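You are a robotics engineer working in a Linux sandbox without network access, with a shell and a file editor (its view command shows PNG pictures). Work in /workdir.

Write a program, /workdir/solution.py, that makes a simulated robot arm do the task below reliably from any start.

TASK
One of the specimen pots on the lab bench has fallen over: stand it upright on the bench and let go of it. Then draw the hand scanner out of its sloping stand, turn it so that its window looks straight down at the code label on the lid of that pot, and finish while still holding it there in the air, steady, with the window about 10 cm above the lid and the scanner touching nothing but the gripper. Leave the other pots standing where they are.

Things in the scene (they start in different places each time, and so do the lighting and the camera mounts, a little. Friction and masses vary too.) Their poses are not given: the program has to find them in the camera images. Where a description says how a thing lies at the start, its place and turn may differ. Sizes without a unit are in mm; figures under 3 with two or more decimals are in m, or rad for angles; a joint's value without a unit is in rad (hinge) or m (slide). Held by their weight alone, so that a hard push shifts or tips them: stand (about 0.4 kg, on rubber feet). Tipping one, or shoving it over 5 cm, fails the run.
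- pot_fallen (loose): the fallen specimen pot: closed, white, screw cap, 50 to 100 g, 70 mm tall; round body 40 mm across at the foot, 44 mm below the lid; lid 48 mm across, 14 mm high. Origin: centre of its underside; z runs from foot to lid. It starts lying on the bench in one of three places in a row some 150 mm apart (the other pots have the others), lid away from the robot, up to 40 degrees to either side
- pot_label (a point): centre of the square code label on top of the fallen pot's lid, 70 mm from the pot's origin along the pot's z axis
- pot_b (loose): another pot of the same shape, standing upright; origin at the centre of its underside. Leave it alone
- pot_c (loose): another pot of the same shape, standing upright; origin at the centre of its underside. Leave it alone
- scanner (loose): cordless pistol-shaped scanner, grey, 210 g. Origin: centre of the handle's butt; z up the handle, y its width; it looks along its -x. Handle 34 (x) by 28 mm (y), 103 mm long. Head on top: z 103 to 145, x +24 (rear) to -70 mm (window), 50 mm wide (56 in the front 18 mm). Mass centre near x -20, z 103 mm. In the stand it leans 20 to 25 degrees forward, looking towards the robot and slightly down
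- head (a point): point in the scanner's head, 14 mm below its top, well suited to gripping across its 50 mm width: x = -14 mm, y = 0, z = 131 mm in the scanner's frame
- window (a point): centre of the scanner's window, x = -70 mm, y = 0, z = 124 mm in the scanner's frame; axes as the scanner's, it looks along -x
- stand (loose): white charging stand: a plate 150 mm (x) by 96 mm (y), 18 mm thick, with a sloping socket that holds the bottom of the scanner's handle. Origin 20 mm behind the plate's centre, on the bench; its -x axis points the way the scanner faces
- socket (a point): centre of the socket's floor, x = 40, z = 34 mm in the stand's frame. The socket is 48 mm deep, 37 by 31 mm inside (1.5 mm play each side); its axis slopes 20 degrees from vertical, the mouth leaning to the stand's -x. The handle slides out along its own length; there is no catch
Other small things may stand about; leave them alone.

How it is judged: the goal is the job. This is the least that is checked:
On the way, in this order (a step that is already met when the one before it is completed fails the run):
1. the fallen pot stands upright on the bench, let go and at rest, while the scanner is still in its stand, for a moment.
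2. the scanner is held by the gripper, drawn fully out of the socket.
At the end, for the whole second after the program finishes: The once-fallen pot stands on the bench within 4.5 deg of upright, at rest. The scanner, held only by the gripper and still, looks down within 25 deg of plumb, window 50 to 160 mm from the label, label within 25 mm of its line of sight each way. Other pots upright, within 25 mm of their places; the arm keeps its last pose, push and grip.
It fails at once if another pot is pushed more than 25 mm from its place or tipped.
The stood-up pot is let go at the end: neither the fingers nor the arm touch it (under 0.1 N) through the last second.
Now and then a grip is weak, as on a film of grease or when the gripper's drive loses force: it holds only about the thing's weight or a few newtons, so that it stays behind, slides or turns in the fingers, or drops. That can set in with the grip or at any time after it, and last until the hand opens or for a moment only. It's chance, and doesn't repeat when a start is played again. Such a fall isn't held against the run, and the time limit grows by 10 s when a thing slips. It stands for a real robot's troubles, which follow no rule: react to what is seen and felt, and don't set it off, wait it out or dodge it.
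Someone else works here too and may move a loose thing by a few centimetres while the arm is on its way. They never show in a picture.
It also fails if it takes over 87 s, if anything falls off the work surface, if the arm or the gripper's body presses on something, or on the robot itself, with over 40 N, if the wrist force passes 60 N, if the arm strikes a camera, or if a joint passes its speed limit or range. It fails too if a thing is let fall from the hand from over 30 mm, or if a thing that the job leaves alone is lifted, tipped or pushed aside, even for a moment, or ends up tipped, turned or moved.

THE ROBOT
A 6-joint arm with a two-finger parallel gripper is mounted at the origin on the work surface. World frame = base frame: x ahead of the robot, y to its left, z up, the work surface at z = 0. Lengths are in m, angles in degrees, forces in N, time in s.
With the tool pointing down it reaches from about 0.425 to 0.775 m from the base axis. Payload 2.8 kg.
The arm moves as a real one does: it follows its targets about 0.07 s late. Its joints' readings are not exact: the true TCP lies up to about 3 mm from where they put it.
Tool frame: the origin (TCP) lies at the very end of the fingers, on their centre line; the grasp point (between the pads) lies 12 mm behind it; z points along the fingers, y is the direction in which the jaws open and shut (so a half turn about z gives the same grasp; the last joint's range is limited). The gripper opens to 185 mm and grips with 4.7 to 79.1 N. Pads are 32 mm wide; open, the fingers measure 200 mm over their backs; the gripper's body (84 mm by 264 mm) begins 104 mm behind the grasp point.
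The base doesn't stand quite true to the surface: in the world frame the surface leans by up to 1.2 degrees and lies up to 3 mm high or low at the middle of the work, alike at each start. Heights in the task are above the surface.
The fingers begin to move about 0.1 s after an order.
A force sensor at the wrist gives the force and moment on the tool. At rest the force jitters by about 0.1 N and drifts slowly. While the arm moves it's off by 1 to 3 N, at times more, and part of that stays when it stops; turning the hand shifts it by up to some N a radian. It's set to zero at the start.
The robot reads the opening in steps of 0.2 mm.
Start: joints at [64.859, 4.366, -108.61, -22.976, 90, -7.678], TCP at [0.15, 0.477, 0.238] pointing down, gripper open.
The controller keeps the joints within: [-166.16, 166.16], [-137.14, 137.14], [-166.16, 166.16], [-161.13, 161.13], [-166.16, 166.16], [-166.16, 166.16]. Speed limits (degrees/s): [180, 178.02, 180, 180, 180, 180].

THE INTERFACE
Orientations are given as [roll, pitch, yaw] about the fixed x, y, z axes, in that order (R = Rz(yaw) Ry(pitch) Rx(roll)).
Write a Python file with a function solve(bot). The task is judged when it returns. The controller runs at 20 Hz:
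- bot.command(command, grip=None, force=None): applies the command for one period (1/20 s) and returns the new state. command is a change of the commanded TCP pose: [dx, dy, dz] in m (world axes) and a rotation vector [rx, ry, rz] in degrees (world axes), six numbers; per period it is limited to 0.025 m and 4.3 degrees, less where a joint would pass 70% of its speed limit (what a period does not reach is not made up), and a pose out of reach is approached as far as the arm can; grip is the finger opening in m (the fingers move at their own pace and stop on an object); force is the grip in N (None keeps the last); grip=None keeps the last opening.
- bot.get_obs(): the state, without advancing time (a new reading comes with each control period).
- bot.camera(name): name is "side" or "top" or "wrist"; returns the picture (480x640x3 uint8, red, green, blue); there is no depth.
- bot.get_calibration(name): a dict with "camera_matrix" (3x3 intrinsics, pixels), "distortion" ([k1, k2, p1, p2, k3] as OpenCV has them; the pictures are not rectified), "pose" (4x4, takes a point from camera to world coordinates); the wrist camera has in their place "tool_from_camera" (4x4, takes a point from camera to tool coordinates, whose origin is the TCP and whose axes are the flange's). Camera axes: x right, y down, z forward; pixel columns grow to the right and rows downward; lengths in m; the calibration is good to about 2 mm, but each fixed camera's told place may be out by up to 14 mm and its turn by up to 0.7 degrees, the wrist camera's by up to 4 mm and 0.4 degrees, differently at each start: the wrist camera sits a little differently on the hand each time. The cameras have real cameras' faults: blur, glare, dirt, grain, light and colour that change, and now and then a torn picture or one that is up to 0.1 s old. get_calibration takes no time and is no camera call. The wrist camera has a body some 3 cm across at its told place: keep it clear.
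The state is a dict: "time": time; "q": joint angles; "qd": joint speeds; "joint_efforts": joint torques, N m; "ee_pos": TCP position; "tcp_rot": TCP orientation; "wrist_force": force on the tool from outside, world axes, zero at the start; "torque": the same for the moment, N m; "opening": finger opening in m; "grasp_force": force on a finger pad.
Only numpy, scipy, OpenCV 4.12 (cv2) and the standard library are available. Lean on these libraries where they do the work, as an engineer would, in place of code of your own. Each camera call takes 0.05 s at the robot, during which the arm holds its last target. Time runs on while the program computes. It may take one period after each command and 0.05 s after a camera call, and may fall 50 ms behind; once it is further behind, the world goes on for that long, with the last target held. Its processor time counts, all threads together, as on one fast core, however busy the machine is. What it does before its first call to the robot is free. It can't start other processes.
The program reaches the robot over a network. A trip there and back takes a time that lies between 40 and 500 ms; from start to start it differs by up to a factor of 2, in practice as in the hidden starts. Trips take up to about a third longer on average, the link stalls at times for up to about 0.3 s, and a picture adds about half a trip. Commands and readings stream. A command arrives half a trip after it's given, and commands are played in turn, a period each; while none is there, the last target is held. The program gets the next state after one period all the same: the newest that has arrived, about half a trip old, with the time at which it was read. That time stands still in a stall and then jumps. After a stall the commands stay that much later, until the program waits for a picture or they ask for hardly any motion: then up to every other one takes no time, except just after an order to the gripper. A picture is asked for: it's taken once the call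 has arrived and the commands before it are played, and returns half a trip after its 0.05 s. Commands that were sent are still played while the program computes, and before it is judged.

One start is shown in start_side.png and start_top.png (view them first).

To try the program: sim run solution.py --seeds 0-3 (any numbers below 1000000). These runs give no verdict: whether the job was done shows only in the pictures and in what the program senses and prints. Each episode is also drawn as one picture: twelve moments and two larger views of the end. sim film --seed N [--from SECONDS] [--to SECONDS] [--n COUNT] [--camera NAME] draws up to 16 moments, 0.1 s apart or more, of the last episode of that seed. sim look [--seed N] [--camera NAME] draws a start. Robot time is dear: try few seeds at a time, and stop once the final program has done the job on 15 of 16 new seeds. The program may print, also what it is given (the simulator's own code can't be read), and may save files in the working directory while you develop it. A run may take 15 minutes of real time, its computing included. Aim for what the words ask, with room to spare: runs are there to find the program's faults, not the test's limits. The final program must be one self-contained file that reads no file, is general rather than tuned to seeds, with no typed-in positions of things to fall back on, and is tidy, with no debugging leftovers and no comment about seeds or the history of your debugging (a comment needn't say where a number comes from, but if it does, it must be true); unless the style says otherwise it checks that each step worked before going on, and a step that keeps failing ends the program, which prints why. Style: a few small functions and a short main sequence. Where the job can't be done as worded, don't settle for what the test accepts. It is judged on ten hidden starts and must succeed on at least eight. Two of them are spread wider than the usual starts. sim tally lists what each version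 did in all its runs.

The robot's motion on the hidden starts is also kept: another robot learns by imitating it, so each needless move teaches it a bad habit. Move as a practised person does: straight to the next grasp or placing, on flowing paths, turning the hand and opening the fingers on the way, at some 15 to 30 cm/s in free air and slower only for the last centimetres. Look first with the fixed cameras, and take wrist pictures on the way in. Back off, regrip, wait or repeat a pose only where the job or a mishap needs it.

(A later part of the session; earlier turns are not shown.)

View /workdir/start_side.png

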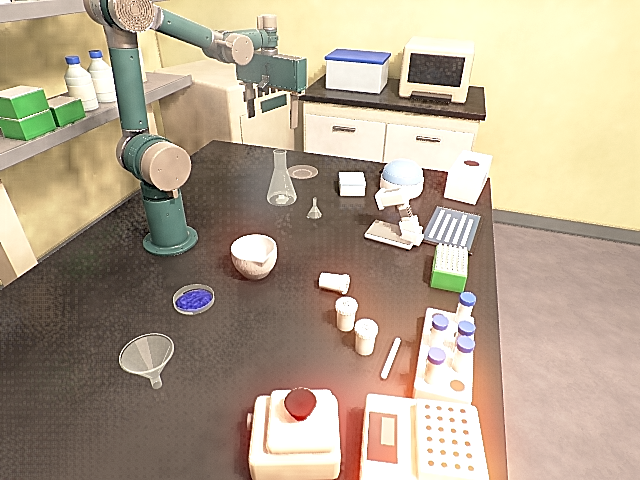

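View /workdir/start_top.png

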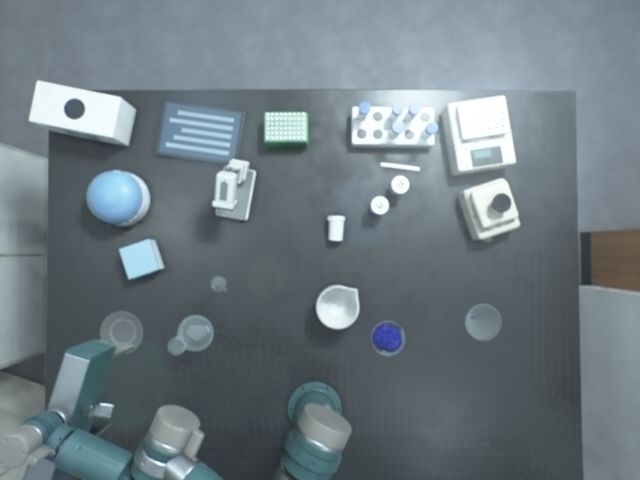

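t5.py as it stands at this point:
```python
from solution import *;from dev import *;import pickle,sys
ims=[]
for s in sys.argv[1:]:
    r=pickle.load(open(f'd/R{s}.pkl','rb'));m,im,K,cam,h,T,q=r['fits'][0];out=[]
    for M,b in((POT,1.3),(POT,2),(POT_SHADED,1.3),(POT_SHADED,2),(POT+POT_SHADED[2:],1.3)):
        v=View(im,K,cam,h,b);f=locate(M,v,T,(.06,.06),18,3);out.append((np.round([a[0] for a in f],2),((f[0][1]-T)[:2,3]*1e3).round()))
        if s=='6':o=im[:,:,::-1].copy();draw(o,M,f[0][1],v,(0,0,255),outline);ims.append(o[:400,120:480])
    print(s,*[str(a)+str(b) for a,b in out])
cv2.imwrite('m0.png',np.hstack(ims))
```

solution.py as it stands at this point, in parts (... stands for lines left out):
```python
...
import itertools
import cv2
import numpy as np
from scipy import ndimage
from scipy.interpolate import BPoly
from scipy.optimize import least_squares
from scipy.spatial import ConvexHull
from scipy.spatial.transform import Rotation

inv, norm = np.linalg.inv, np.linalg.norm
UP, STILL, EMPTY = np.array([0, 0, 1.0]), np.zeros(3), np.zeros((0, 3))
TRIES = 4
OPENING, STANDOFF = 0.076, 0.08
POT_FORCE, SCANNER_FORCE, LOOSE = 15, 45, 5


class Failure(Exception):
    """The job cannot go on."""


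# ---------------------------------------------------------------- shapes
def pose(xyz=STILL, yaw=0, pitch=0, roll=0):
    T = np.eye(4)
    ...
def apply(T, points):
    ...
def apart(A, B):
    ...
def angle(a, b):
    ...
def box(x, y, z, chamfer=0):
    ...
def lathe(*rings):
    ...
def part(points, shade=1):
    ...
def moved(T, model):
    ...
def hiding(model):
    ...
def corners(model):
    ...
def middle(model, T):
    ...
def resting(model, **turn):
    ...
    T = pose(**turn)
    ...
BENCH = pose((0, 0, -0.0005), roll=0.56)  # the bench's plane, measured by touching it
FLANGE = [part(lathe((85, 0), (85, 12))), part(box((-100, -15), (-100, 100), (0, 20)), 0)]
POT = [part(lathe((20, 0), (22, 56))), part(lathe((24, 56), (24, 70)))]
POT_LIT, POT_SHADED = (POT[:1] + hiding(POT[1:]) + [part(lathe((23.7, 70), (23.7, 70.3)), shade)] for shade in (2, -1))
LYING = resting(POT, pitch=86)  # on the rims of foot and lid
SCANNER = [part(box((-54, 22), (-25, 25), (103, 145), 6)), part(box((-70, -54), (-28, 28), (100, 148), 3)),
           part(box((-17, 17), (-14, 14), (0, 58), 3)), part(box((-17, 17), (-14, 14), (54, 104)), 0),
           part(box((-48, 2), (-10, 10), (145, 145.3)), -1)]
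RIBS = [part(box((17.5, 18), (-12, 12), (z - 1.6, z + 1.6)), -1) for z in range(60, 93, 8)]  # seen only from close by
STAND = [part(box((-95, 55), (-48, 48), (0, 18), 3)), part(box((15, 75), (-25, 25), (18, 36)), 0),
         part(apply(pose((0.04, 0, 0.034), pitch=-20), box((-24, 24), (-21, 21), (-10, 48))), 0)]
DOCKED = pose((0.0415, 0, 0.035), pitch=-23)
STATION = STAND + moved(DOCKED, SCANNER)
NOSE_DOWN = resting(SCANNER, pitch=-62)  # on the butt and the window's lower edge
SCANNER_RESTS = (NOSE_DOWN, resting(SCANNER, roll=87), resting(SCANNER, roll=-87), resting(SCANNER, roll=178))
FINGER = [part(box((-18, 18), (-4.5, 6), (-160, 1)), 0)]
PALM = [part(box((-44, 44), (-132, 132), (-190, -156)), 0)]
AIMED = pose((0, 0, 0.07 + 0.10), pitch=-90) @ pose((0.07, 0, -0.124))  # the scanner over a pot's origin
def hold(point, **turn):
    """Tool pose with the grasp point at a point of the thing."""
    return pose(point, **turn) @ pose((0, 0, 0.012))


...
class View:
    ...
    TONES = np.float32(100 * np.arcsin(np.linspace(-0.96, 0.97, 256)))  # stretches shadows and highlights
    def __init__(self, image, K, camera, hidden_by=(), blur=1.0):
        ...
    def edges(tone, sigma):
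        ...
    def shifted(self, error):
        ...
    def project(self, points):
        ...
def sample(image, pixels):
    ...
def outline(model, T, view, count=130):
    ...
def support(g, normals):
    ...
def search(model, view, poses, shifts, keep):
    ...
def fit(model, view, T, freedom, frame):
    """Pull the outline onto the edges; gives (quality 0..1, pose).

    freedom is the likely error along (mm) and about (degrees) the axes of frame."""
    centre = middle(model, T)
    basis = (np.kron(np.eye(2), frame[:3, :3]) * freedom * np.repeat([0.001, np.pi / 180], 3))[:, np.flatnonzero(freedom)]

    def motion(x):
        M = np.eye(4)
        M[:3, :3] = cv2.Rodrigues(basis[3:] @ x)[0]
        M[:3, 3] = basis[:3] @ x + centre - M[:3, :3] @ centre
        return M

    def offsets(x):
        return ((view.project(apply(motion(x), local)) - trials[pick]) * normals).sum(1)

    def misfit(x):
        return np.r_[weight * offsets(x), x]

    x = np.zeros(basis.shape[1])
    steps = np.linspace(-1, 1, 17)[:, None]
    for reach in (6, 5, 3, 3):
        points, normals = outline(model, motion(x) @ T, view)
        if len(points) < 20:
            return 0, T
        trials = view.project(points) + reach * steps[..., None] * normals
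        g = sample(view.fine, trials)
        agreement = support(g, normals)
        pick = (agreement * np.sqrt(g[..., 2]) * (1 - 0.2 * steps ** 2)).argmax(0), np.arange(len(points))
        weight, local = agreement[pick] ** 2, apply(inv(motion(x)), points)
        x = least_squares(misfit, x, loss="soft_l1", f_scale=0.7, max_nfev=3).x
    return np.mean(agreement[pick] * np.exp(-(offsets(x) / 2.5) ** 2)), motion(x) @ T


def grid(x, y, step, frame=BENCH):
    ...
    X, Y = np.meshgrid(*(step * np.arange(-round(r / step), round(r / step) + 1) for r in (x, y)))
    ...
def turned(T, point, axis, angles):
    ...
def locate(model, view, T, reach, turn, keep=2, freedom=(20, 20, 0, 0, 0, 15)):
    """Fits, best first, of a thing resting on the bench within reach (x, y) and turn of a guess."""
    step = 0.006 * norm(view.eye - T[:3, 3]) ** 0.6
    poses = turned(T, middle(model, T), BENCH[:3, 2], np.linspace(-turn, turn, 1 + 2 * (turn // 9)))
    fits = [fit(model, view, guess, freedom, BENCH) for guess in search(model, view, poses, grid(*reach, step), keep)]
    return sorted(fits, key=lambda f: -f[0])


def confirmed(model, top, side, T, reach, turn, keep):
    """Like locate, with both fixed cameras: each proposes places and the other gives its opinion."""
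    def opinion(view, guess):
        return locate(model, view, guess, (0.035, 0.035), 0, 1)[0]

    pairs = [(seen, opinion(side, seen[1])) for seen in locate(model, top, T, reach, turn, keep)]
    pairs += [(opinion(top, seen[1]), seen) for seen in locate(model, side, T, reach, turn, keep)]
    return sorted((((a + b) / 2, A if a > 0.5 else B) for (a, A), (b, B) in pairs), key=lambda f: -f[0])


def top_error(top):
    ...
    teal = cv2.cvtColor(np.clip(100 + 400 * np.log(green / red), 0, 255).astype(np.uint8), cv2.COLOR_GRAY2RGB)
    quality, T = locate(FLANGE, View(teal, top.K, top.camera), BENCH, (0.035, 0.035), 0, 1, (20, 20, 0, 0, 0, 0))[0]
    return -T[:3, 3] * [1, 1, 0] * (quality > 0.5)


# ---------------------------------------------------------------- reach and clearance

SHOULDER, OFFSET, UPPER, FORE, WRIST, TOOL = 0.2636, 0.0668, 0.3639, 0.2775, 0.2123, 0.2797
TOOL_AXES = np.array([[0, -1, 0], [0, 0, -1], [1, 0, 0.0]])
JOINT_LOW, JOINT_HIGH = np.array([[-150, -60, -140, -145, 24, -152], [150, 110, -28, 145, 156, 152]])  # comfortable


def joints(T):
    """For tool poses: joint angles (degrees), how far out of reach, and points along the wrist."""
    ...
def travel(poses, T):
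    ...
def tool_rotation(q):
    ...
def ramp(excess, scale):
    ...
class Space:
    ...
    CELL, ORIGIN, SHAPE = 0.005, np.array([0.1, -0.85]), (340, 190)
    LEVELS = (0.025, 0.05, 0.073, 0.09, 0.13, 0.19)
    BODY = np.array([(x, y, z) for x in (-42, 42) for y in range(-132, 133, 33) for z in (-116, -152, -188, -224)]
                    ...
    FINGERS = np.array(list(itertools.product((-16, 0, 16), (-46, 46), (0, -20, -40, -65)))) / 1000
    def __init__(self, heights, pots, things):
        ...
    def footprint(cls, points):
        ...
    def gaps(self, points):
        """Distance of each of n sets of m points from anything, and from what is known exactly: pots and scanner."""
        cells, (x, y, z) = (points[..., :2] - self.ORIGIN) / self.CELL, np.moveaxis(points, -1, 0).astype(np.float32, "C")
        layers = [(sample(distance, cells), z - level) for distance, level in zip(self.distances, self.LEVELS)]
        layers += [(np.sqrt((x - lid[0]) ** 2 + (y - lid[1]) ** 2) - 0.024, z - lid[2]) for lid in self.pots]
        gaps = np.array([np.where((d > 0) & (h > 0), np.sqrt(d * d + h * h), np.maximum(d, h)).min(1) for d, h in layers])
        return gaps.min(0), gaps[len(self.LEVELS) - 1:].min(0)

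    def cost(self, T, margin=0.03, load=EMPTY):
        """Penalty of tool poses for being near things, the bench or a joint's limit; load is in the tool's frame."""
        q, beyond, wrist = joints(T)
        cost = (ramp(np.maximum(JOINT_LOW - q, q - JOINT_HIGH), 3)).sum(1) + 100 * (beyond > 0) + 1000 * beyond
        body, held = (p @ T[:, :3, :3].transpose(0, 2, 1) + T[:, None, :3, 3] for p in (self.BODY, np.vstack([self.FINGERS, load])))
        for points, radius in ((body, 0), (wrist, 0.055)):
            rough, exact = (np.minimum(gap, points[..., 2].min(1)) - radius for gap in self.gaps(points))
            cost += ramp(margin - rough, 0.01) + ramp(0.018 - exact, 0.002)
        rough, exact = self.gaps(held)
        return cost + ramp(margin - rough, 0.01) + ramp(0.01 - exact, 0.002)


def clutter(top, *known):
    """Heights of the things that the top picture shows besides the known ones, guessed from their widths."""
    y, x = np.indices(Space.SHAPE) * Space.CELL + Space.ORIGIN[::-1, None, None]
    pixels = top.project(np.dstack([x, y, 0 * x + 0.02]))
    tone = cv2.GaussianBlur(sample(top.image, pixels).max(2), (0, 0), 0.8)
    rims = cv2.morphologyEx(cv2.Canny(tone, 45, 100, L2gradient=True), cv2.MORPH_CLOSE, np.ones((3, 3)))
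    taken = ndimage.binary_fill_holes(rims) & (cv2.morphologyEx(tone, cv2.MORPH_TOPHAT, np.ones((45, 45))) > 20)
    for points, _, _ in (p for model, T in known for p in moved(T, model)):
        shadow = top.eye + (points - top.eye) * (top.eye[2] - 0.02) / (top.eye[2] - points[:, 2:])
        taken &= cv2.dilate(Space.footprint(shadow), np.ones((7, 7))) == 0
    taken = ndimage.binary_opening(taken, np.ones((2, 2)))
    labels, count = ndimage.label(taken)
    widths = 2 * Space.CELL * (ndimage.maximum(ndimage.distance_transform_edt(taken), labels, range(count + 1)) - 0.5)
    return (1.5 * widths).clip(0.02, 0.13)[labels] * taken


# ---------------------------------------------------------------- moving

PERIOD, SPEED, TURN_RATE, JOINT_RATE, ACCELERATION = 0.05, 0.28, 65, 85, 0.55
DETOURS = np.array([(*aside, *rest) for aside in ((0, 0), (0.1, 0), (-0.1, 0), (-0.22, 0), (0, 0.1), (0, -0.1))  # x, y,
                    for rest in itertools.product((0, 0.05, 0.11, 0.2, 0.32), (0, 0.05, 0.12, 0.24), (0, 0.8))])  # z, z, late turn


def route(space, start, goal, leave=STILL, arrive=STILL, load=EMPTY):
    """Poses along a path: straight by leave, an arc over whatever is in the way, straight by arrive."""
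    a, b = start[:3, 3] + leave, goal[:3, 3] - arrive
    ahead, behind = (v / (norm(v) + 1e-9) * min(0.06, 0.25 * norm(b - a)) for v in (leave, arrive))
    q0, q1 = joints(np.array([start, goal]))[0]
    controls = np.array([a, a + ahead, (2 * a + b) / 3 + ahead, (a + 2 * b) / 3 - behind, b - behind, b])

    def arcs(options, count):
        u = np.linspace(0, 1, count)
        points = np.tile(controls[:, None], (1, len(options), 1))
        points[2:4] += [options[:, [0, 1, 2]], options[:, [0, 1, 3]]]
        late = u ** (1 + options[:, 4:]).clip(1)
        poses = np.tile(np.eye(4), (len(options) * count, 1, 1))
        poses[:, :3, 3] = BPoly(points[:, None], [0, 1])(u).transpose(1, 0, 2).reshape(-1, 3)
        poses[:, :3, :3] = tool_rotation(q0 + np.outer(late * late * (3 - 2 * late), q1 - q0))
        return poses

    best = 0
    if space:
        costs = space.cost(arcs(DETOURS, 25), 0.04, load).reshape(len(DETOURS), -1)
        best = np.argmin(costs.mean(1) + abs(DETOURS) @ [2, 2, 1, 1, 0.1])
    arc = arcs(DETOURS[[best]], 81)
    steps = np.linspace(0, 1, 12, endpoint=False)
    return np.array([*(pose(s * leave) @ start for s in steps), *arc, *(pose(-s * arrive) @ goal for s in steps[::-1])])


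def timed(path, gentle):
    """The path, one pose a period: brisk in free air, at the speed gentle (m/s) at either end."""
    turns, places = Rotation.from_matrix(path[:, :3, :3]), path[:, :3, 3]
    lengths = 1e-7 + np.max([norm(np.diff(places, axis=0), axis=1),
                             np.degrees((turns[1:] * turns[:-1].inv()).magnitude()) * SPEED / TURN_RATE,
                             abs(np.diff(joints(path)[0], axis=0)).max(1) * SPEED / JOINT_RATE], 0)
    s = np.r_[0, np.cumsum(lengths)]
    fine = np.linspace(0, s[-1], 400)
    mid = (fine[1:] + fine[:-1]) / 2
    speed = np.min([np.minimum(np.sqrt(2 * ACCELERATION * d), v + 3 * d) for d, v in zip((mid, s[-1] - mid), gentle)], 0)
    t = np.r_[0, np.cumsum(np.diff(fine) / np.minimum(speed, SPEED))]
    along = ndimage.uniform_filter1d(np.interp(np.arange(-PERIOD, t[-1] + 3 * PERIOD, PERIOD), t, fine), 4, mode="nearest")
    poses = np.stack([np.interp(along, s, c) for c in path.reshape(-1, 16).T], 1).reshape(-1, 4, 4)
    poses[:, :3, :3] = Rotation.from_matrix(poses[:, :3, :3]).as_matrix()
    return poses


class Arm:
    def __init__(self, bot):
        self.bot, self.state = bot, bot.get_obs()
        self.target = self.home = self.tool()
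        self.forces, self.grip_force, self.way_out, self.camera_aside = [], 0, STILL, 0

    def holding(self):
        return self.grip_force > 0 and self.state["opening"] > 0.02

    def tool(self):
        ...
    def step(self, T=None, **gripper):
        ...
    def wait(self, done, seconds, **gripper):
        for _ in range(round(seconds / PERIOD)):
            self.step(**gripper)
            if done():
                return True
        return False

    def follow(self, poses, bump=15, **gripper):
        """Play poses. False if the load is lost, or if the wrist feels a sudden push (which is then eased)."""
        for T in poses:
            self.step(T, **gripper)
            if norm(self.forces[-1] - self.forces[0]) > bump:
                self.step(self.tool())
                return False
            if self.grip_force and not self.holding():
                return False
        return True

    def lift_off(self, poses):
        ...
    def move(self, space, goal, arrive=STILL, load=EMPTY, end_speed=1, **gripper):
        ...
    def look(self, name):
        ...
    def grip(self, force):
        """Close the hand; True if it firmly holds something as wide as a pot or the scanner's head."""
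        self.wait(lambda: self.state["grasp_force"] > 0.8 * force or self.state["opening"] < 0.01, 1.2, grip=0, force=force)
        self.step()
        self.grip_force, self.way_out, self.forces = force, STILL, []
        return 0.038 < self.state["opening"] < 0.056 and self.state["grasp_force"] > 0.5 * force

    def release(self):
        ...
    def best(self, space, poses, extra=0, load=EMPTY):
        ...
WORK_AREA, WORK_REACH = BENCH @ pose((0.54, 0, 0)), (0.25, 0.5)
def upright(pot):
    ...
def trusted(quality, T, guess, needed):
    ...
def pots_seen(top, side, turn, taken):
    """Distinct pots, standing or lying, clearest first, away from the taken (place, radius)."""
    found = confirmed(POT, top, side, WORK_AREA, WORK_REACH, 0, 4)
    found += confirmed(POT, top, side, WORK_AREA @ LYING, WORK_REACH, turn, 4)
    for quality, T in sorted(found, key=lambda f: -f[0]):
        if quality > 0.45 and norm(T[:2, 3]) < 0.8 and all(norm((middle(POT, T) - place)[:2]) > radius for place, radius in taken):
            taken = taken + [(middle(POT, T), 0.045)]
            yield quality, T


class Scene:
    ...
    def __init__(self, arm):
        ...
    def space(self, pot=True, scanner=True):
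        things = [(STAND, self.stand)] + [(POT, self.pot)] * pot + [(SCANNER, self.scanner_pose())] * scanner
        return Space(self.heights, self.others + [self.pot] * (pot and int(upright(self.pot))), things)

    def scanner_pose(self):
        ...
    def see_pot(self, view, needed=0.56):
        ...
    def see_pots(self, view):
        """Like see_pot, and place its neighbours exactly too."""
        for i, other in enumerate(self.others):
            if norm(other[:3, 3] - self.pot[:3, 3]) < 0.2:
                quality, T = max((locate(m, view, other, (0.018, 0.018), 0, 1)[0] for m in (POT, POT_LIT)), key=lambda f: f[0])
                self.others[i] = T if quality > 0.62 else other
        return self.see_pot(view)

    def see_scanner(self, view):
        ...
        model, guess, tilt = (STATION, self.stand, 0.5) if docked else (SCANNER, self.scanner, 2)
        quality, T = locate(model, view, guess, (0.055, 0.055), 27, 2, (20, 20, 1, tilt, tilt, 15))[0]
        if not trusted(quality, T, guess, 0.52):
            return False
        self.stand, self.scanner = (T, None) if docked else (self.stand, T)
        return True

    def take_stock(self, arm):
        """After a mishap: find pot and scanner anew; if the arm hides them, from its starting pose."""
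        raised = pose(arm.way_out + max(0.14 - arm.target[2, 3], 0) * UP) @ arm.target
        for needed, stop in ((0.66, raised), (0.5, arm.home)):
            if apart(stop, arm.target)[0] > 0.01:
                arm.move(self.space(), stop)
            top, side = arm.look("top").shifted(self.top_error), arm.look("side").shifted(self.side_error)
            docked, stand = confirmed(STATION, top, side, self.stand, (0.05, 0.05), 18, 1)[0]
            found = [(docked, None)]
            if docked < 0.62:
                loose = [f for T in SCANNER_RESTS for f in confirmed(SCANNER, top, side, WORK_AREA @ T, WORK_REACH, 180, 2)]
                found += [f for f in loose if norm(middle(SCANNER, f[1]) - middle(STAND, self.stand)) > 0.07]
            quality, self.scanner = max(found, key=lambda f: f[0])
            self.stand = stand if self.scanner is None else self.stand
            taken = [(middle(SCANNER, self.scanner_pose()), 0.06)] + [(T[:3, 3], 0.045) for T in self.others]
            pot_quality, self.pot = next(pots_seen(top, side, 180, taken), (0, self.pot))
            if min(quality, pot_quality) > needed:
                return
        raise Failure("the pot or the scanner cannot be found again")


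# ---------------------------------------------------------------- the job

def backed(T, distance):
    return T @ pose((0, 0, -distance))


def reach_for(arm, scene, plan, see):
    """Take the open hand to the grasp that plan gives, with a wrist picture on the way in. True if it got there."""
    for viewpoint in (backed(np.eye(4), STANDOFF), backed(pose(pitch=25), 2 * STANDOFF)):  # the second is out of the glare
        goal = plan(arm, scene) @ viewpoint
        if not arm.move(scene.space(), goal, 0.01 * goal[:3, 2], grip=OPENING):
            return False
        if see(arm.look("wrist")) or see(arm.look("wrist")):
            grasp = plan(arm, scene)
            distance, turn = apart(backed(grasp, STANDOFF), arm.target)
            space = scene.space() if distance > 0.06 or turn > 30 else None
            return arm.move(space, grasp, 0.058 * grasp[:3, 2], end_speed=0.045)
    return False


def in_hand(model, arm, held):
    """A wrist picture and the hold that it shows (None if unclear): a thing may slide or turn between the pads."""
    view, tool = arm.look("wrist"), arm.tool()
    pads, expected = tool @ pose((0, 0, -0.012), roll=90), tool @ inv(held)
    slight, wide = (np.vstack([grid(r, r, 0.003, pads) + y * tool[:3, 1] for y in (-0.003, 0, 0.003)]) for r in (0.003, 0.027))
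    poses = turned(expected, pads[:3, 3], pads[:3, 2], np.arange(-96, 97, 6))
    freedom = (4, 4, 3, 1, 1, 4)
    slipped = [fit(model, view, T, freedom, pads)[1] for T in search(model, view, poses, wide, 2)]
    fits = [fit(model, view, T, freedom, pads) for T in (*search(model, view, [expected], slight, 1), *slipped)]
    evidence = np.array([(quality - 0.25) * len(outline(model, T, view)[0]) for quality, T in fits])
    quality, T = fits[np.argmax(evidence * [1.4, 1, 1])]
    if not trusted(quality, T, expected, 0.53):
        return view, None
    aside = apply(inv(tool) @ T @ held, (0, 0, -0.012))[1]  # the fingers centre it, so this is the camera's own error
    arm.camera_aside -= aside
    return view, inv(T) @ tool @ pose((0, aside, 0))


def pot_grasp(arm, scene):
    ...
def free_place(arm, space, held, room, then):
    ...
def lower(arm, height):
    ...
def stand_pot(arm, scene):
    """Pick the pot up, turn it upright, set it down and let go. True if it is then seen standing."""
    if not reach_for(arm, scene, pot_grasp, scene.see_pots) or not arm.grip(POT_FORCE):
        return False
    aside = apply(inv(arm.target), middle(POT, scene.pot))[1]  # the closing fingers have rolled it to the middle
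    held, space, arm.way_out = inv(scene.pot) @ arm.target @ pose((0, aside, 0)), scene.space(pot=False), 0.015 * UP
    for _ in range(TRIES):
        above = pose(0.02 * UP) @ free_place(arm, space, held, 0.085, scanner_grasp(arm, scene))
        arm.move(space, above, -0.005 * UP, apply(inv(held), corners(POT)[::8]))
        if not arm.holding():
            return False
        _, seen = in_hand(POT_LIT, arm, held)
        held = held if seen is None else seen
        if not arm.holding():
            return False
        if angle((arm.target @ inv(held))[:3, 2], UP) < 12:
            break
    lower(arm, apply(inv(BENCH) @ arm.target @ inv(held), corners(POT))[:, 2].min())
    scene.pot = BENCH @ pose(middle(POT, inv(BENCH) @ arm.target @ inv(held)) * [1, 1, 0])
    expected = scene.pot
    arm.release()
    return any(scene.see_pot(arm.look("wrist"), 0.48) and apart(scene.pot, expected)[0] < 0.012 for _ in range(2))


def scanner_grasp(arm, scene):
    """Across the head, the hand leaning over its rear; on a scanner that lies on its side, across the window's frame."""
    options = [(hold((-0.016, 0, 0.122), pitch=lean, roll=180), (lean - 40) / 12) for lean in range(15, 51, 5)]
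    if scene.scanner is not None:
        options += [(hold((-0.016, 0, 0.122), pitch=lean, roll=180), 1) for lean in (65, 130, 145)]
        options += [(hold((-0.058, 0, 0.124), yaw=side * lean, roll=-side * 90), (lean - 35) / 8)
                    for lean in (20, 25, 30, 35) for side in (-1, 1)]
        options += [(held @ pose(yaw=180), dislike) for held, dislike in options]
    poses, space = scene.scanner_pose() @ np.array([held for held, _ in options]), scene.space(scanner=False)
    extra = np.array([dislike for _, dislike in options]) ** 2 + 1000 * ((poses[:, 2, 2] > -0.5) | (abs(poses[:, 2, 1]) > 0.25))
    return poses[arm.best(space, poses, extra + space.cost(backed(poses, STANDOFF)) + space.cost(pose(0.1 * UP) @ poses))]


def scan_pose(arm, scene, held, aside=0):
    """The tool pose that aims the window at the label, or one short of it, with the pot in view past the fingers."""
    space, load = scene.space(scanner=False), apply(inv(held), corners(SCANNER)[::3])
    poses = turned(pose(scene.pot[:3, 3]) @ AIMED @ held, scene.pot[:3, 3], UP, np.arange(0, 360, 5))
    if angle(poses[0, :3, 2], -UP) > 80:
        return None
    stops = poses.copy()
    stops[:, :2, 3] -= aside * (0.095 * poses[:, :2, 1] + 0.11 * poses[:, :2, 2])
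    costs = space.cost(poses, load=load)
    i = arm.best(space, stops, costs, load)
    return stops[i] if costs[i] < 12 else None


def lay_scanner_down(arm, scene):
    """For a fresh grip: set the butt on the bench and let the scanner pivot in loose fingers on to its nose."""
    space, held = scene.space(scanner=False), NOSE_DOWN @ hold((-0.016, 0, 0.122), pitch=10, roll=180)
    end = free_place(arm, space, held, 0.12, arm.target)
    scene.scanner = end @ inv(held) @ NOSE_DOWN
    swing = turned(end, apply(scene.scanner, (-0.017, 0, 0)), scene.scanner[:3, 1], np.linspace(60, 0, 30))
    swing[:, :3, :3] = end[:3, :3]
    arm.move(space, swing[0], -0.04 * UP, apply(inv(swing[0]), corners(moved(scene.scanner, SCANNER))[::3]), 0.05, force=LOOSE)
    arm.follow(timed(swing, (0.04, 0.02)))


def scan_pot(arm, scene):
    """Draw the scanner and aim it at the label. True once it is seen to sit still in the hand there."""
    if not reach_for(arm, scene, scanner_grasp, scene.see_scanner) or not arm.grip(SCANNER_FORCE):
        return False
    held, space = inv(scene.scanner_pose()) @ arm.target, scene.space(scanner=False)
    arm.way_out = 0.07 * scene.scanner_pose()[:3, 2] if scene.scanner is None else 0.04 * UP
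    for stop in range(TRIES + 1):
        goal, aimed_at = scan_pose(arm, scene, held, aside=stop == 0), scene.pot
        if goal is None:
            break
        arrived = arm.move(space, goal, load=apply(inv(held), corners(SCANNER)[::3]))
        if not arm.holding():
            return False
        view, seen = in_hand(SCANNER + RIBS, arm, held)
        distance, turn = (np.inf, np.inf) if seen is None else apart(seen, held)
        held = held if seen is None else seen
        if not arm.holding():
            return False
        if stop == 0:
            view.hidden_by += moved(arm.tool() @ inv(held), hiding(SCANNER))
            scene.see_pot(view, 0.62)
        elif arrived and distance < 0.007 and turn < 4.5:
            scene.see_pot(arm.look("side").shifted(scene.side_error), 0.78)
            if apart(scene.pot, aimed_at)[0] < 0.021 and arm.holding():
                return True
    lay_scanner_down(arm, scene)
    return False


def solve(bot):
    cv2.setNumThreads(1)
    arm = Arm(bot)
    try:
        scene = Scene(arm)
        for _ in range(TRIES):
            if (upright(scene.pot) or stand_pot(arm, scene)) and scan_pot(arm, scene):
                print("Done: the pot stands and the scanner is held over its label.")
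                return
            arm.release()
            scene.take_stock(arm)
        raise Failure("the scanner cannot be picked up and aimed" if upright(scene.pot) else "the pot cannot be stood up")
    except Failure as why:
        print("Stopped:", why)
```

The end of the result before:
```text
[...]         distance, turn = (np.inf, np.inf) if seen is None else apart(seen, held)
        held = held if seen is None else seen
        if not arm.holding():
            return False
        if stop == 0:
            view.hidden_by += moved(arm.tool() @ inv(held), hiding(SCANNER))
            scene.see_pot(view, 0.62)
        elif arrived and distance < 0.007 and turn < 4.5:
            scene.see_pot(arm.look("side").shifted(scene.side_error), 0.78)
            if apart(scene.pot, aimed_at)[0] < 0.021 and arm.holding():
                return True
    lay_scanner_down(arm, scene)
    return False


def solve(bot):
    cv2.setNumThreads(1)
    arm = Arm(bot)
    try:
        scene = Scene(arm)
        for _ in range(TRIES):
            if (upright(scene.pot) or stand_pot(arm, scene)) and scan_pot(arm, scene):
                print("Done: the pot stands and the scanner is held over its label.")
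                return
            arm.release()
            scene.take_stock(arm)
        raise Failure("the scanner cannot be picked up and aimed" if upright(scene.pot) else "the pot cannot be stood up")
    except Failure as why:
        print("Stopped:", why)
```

```bash
cd /workdir; python3 - <<'E'
s=open('solution.py').read()
def rep(a,b):
    global s
    assert a in s,a
    s=s.replace(a,b)
rep('''OPENING, STANDOFF = 0.076, 0.08
POT_FORCE, SCANNER_FORCE, LOOSE = 15, 45, 5
''','''OPENING, STANDOFF = 0.076, 0.08  # of the fingers, and of the hand when it takes its picture before a grasp
POT_FORCE, SCANNER_FORCE, LOOSE = 15, 45, 5
PADS = np.array([0, 0, -0.012])  # the grasp point in the tool's frame
HEAD, BEZEL = (-0.016, 0, 0.122), (-0.058, 0, 0.124)  # where the scanner is gripped
''')
rep("pose(point, **turn) @ pose((0, 0, 0.012))","pose(point, **turn) @ pose(-PADS)")
rep("hold((-0.016, 0, 0.122),","hold(HEAD,");rep("hold((-0.058, 0, 0.124),","hold(BEZEL,");rep("pose((0, 0, -0.012), roll=90)","pose(PADS, roll=90)");rep("held, (0, 0, -0.012))[1]","held, PADS)[1]")
rep('''    basis = (np.kron(np.eye(2), frame[:3, :3]) * freedom * np.repeat([0.001, np.pi / 180], 3))[:, np.flatnonzero(freedom)]
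''','''    units = np.repeat([0.001, np.pi / 180], 3)
    basis = (np.kron(np.eye(2), frame[:3, :3]) * freedom * units)[:, np.flatnonzero(freedom)]
''')
rep('''SHOULDER, OFFSET''','''# Link lengths, fitted to the joint angles and tool poses that the robot reports.
SHOULDER, OFFSET''')
rep("(ramp(np.maximum(JOINT_LOW - q, q - JOINT_HIGH), 3)).sum","ramp(np.maximum(JOINT_LOW - q, q - JOINT_HIGH), 3).sum")
rep('''        body, held = (p @ T[:, :3, :3].transpose(0, 2, 1) + T[:, None, :3, 3] for p in (self.BODY, np.vstack([self.FINGERS, load])))
''','''        body, held = (points @ T[:, :3, :3].transpose(0, 2, 1) + T[:, None, :3, 3]
                      for points in (self.BODY, np.vstack([self.FINGERS, load])))
''')
rep('''        cells, (x, y, z) = (points[..., :2] - self.ORIGIN) / self.CELL, np.moveaxis(points, -1, 0).astype(np.float32, "C")
''','''        cells = (points[..., :2] - self.ORIGIN) / self.CELL
        x, y, z = np.moveaxis(points, -1, 0).astype(np.float32, "C")
''')
rep('''        gaps = np.array([np.where((d > 0) & (h > 0), np.sqrt(d * d + h * h), np.maximum(d, h)).min(1) for d, h in layers])
''','''        gaps = np.array([np.where((beside > 0) & (over > 0), np.sqrt(beside ** 2 + over ** 2),
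                                  np.maximum(beside, over)).min(1) for beside, over in layers])
''')
rep('''    widths = 2 * Space.CELL * (ndimage.maximum(ndimage.distance_transform_edt(taken), labels, range(count + 1)) - 0.5)
    return (1.5 * widths).clip(0.02, 0.13)[labels] * taken''','''    radii = Space.CELL * (ndimage.maximum(ndimage.distance_transform_edt(taken), labels, range(count + 1)) - 0.5)
    return (3 * radii).clip(0.02, 0.13)[labels] * taken''')
a=s.index("DETOURS = ");b=s.index("def route(")
s=s[:a]+'''# Ways to bend a path: aside in x and y, up early, up late, and a delay of the hand's turn.
DETOURS = np.array([(*aside, *rest) for aside in ((0, 0), (0.1, 0), (-0.1, 0), (-0.22, 0), (0, 0.1), (0, -0.1))
                    for rest in itertools.product((0, 0.05, 0.11, 0.2, 0.32), (0, 0.05, 0.12, 0.24), (0, 0.8))])


'''+s[b:]
rep("u ** (1 + options[:, 4:]).clip(1)","u ** (1 + options[:, 4:])")
rep('''    arc = arcs(DETOURS[[best]], 81)
    steps = np.linspace(0, 1, 12, endpoint=False)
    return np.array([*(pose(s * leave) @ start for s in steps), *arc, *(pose(-s * arrive) @ goal for s in steps[::-1])])
''','''    steps = np.linspace(0, 1, 12, endpoint=False)
    return np.array([*(pose(s * leave) @ start for s in steps), *arcs(DETOURS[[best]], 81),
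                     *(pose(-s * arrive) @ goal for s in steps[::-1])])
''')
rep('''    speed = np.min([np.minimum(np.sqrt(2 * ACCELERATION * d), v + 3 * d) for d, v in zip((mid, s[-1] - mid), gentle)], 0)
    t = np.r_[0, np.cumsum(np.diff(fine) / np.minimum(speed, SPEED))]
    along = ndimage.uniform_filter1d(np.interp(np.arange(-PERIOD, t[-1] + 3 * PERIOD, PERIOD), t, fine), 4, mode="nearest")
''','''    limits = [np.minimum(np.sqrt(2 * ACCELERATION * d), v + 3 * d) for d, v in zip((mid, s[-1] - mid), gentle)]
    t = np.r_[0, np.cumsum(np.diff(fine) / np.minimum(np.min(limits, 0), SPEED))]
    along = np.interp(np.arange(-PERIOD, t[-1] + 3 * PERIOD, PERIOD), t, fine)
    along = ndimage.uniform_filter1d(along, 4, mode="nearest")
''')
rep('''class Arm:
''','''class Arm:
    """The robot: its commanded pose (target), its grip and its cameras."""

''')
rep('''                return True
            self.follow(timed(route(None''','''                return True
            if not self.holding():
                self.release()
            self.follow(timed(route(None''')
rep('''        self.wait(lambda: self.state["grasp_force"] > 0.8 * force or self.state["opening"] < 0.01, 1.2, grip=0, force=force)
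''','''        self.wait(lambda: self.state["grasp_force"] > 0.8 * force or self.state["opening"] < 0.01, 1.2,
                  grip=0, force=force)
''')
rep('''        if quality > 0.45 and norm(T[:2, 3]) < 0.8 and all(norm((middle(POT, T) - place)[:2]) > radius for place, radius in taken):
''','''        distinct = all(norm((middle(POT, T) - place)[:2]) > radius for place, radius in taken)
        if quality > 0.45 and distinct and norm(T[:2, 3]) < 0.8:
''')
rep('''        things = [(STAND, self.stand)] + [(POT, self.pot)] * pot + [(SCANNER, self.scanner_pose())] * scanner
        return Space(self.heights, self.others + [self.pot] * (pot and int(upright(self.pot))), things)''','''        things = [(STAND, self.stand)] + [(POT, self.pot)] * pot + [(SCANNER, self.scanner_pose())] * scanner
        standing = self.others + [self.pot] if pot and upright(self.pot) else self.others
        return Space(self.heights, standing, things)''')
rep('''                quality, T = max((locate(m, view, other, (0.018, 0.018), 0, 1)[0] for m in (POT, POT_LIT)), key=lambda f: f[0])
''','''                fits = [locate(model, view, other, (0.018, 0.018), 0, 1)[0] for model in (POT, POT_LIT)]
                quality, T = max(fits, key=quality_of)
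''')
rep("key=lambda f: -f[0]","key=quality_of, reverse=True")
rep("def grid(",'''def quality_of(found):
    return found[0]


def grid(''')
a=s.index("    def take_stock");b=s.index("# ---------------------------------------------------------------- the job")
s=s[:a]+'''    def find_again(self, top, side, needed):
        """Find the scanner, in its stand or on the bench, and the pot, wherever they are; True if both are clear."""
        quality, stand = confirmed(STATION, top, side, self.stand, (0.05, 0.05), 18, 1)[0]
        found = [(quality, None)]
        if quality < 0.62:
            found += [(q, T) for rest in SCANNER_RESTS
                      for q, T in confirmed(SCANNER, top, side, WORK_AREA @ rest, WORK_REACH, 180, 2)
                      if norm(middle(SCANNER, T) - middle(STAND, self.stand)) > 0.07]
        quality, scanner = max(found, key=quality_of)
        taken = [(middle(SCANNER, stand @ DOCKED if scanner is None else scanner), 0.06)]
        pot_quality, pot = next(pots_seen(top, side, 180, taken + [(T[:3, 3], 0.045) for T in self.others]), (0, None))
        if min(quality, pot_quality) < needed:
            return False
        self.pot, self.scanner, self.stand = pot, scanner, stand if scanner is None else self.stand
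        return True

    def take_stock(self, arm):
        """After a mishap: lift the hand clear and look again; if the arm hides things, from its starting pose."""
        raised = pose(arm.way_out + max(0.14 - arm.target[2, 3], 0) * UP) @ arm.target
        if joints(raised[None])[1].any():
            raised, arm.way_out = arm.target, STILL
        for needed, stop in ((0.66, raised), (0.5, arm.home)):
            if apart(stop, arm.target)[0] > 0.01:
                arm.move(self.space(), stop)
            top, side = arm.look("top").shifted(self.top_error), arm.look("side").shifted(self.side_error)
            if self.find_again(top, side, needed):
                return
        raise Failure("the pot or the scanner cannot be found again")


'''+s[b:]
rep('''    for viewpoint in (backed(np.eye(4), STANDOFF), backed(pose(pitch=25), 2 * STANDOFF)):  # the second is out of the glare
''','''    usual, out_of_glare = backed(np.eye(4), STANDOFF), backed(pose(pitch=25), 2 * STANDOFF)
    for viewpoint in (usual, out_of_glare):
''')
rep('''    slight, wide = (np.vstack([grid(r, r, 0.003, pads) + y * tool[:3, 1] for y in (-0.003, 0, 0.003)]) for r in (0.003, 0.027))
''','''    slight, wide = (np.vstack([grid(reach, reach, 0.003, pads) + y * tool[:3, 1] for y in (-0.003, 0, 0.003)])
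                    for reach in (0.003, 0.027))
''')
rep("evidence * [1.4, 1, 1])]","evidence * [1.4, 1, 1])]  # a slip must explain the picture clearly better")
rep('''        arm.move(space, above, -0.005''','''        arrived = arm.move(space, above, -0.005''')
rep("        if angle((arm.target @ inv(held))[:3, 2], UP) < 12:","        if arrived and angle((arm.target @ inv(held))[:3, 2], UP) < 12:")
rep('''    """Across the head, the hand leaning over its rear; on a scanner that lies on its side, across the window's frame."""''','''    """Across the head, the hand leaning over its rear; across the bezel if the scanner lies on its side."""''')
rep('''    extra = np.array([dislike for _, dislike in options]) ** 2 + 1000 * ((poses[:, 2, 2] > -0.5) | (abs(poses[:, 2, 1]) > 0.25))
    return poses[arm.best(space, poses, extra + space.cost(backed(poses, STANDOFF)) + space.cost(pose(0.1 * UP) @ poses))]
''','''    from_above = (poses[:, 2, 2] < -0.5) & (abs(poses[:, 2, 1]) < 0.25)
    extra = np.where(from_above, [dislike ** 2 for _, dislike in options], 1000)
    extra += space.cost(backed(poses, STANDOFF)) + space.cost(pose(0.1 * UP) @ poses)
    return poses[arm.best(space, poses, extra)]
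''')
rep('''def scan_pose(arm, scene, held, aside=0):
    """The tool pose that aims the window at the label, or one short of it, with the pot in view past the fingers."""''','''def scan_pose(arm, scene, held, short):
    """The tool pose that aims the window at the label, or one short of it, with the pot in view past the fingers.

    None if the scanner has turned so far in the fingers that it cannot be aimed."""''')
rep("-= aside * (0.095","-= short * (0.095");rep("aside=stop == 0","stop == 0")
rep('''    arm.move(space, swing[0], -0.04 * UP, apply(inv(swing[0]), corners(moved(scene.scanner, SCANNER))[::3]), 0.05, force=LOOSE)
''','''    load = apply(inv(swing[0]) @ scene.scanner, corners(SCANNER)[::3])
    arm.move(space, swing[0], -0.04 * UP, load, end_speed=0.05, force=LOOSE)
''')
rep('''            scene.see_pot(view, 0.62)
''','''            stands = scene.see_pot(view, 0.58)
''')
rep('''            scene.see_pot(arm.look("side").shifted(scene.side_error), 0.78)
            if apart(scene.pot, aimed_at)[0] < 0.021 and arm.holding():''','''            stands |= scene.see_pot(arm.look("side").shifted(scene.side_error), 0.78)
            if stands and apart(scene.pot, aimed_at)[0] < 0.021 and arm.holding():''')
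rep('''    for stop in range(TRIES + 1):''','''    stands = False
    for stop in range(TRIES + 1):''')
rep('''True once it is seen to sit still in the hand there."""''','''True once it sits still in the hand and the pot is seen standing."""''')
rep('''        raise Failure("the scanner cannot be picked up and aimed" if''','''        raise Failure("the scanner cannot be aimed" if''')
open('solution.py','w').write(s)
for i,l in enumerate(s.split('\n')):
    if len(l)>120:print(i+1,l)
E
cat > t8.py <<'E'
from solution import *;import pickle
# scanner and pot both measured in the fixed cameras only, at the end of a run
for s in (10,13,17,19,21,12,29,30,31,32,33,34):
    r=pickle.load(open(f'd/R{s}.pkl','rb'));V={}
    def view(p):return View(cv2.undistort(p[1],p[2]['camera_matrix'],p[2]['distortion']),p[2]['camera_matrix'],p[2]['pose'])
    S=[f for f in r['fits'] if len(f[0])==5][-1][5];Pt=[f for f in r['fits'] if len(f[0])<=3][-1][5]
    side=view(r['pics'][-2]);q,U=locate(POT,side,Pt,(.03,.03),0)[0];side=side.shifted(Pt[:3,3]-U[:3,3])
    fr=side.camera;g=next(search(SCANNER,side,[S],grid(.03,.03,.003,fr),1));q2,T=fit(SCANNER,side,g,(20,20,0,0,0,10),fr)
    w=apply(T,(-.07,0,.124))-apply(Pt,(0,0,.07));print(s,'pot q %.2f scanner q %.2f'%(q,q2),'window-label',(w*1e3).round(),'tilt %.1f'%angle(T[:3,0],UP))
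E
python3 t8.py; export OMP_NUM_THREADS=1 OPENBLAS_NUM_THREADS=1; python3 off.py 48 | tail -4
```

```text
707     """The tool pose that puts a thing's origin on a free spot near the hand, headed so that going on to then is easy."""
10 pot q 0.62 scanner q 0.75 window-label [  3.   4. 104.] tilt 1.1
13 pot q 0.73 scanner q 0.61 window-label [  2.   4. 104.] tilt 1.1
17 pot q 0.69 scanner q 0.57 window-label [  4.   2. 102.] tilt 1.0
19 pot q 0.95 scanner q 0.79 window-label [  4.   2. 100.] tilt 1.0
21 pot q 0.90 scanner q 0.79 window-label [ 1. -1. 96.] tilt 0.8
12 pot q 0.97 scanner q 0.75 window-label [  4.   1. 102.] tilt 0.9
29 pot q 0.90 scanner q 0.76 window-label [  3.   2. 103.] tilt 0.6
30 pot q 0.97 scanner q 0.71 window-label [  2.   5. 107.] tilt 3.7
31 pot q 0.96 scanner q 0.74 window-label [  1.   1. 100.] tilt 7.6
32 pot q 0.69 scanner q 0.60 window-label [  2.   2. 102.] tilt 1.9
33 pot q 0.89 scanner q 0.71 window-label [  3.   2. 101.] tilt 0.6
34 pot q 0.97 scanner q 0.80 window-label [  2.   4. 106.] tilt 0.3
Counter({'True': 47, 'there is no room for the hand': 1}) Counter({37: 10, 41: 7, 21: 6, 29: 6, 33: 5, 25: 4, 17: 4, 13: 3, 9: 2}) time 16.577083333333334 cpu 1.1772353996833165
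extra path [[120.   86.  244.  131. ]
 [138.8 168.6 339.2 184.6]
 [169.  403.  390.  240. ]]
```

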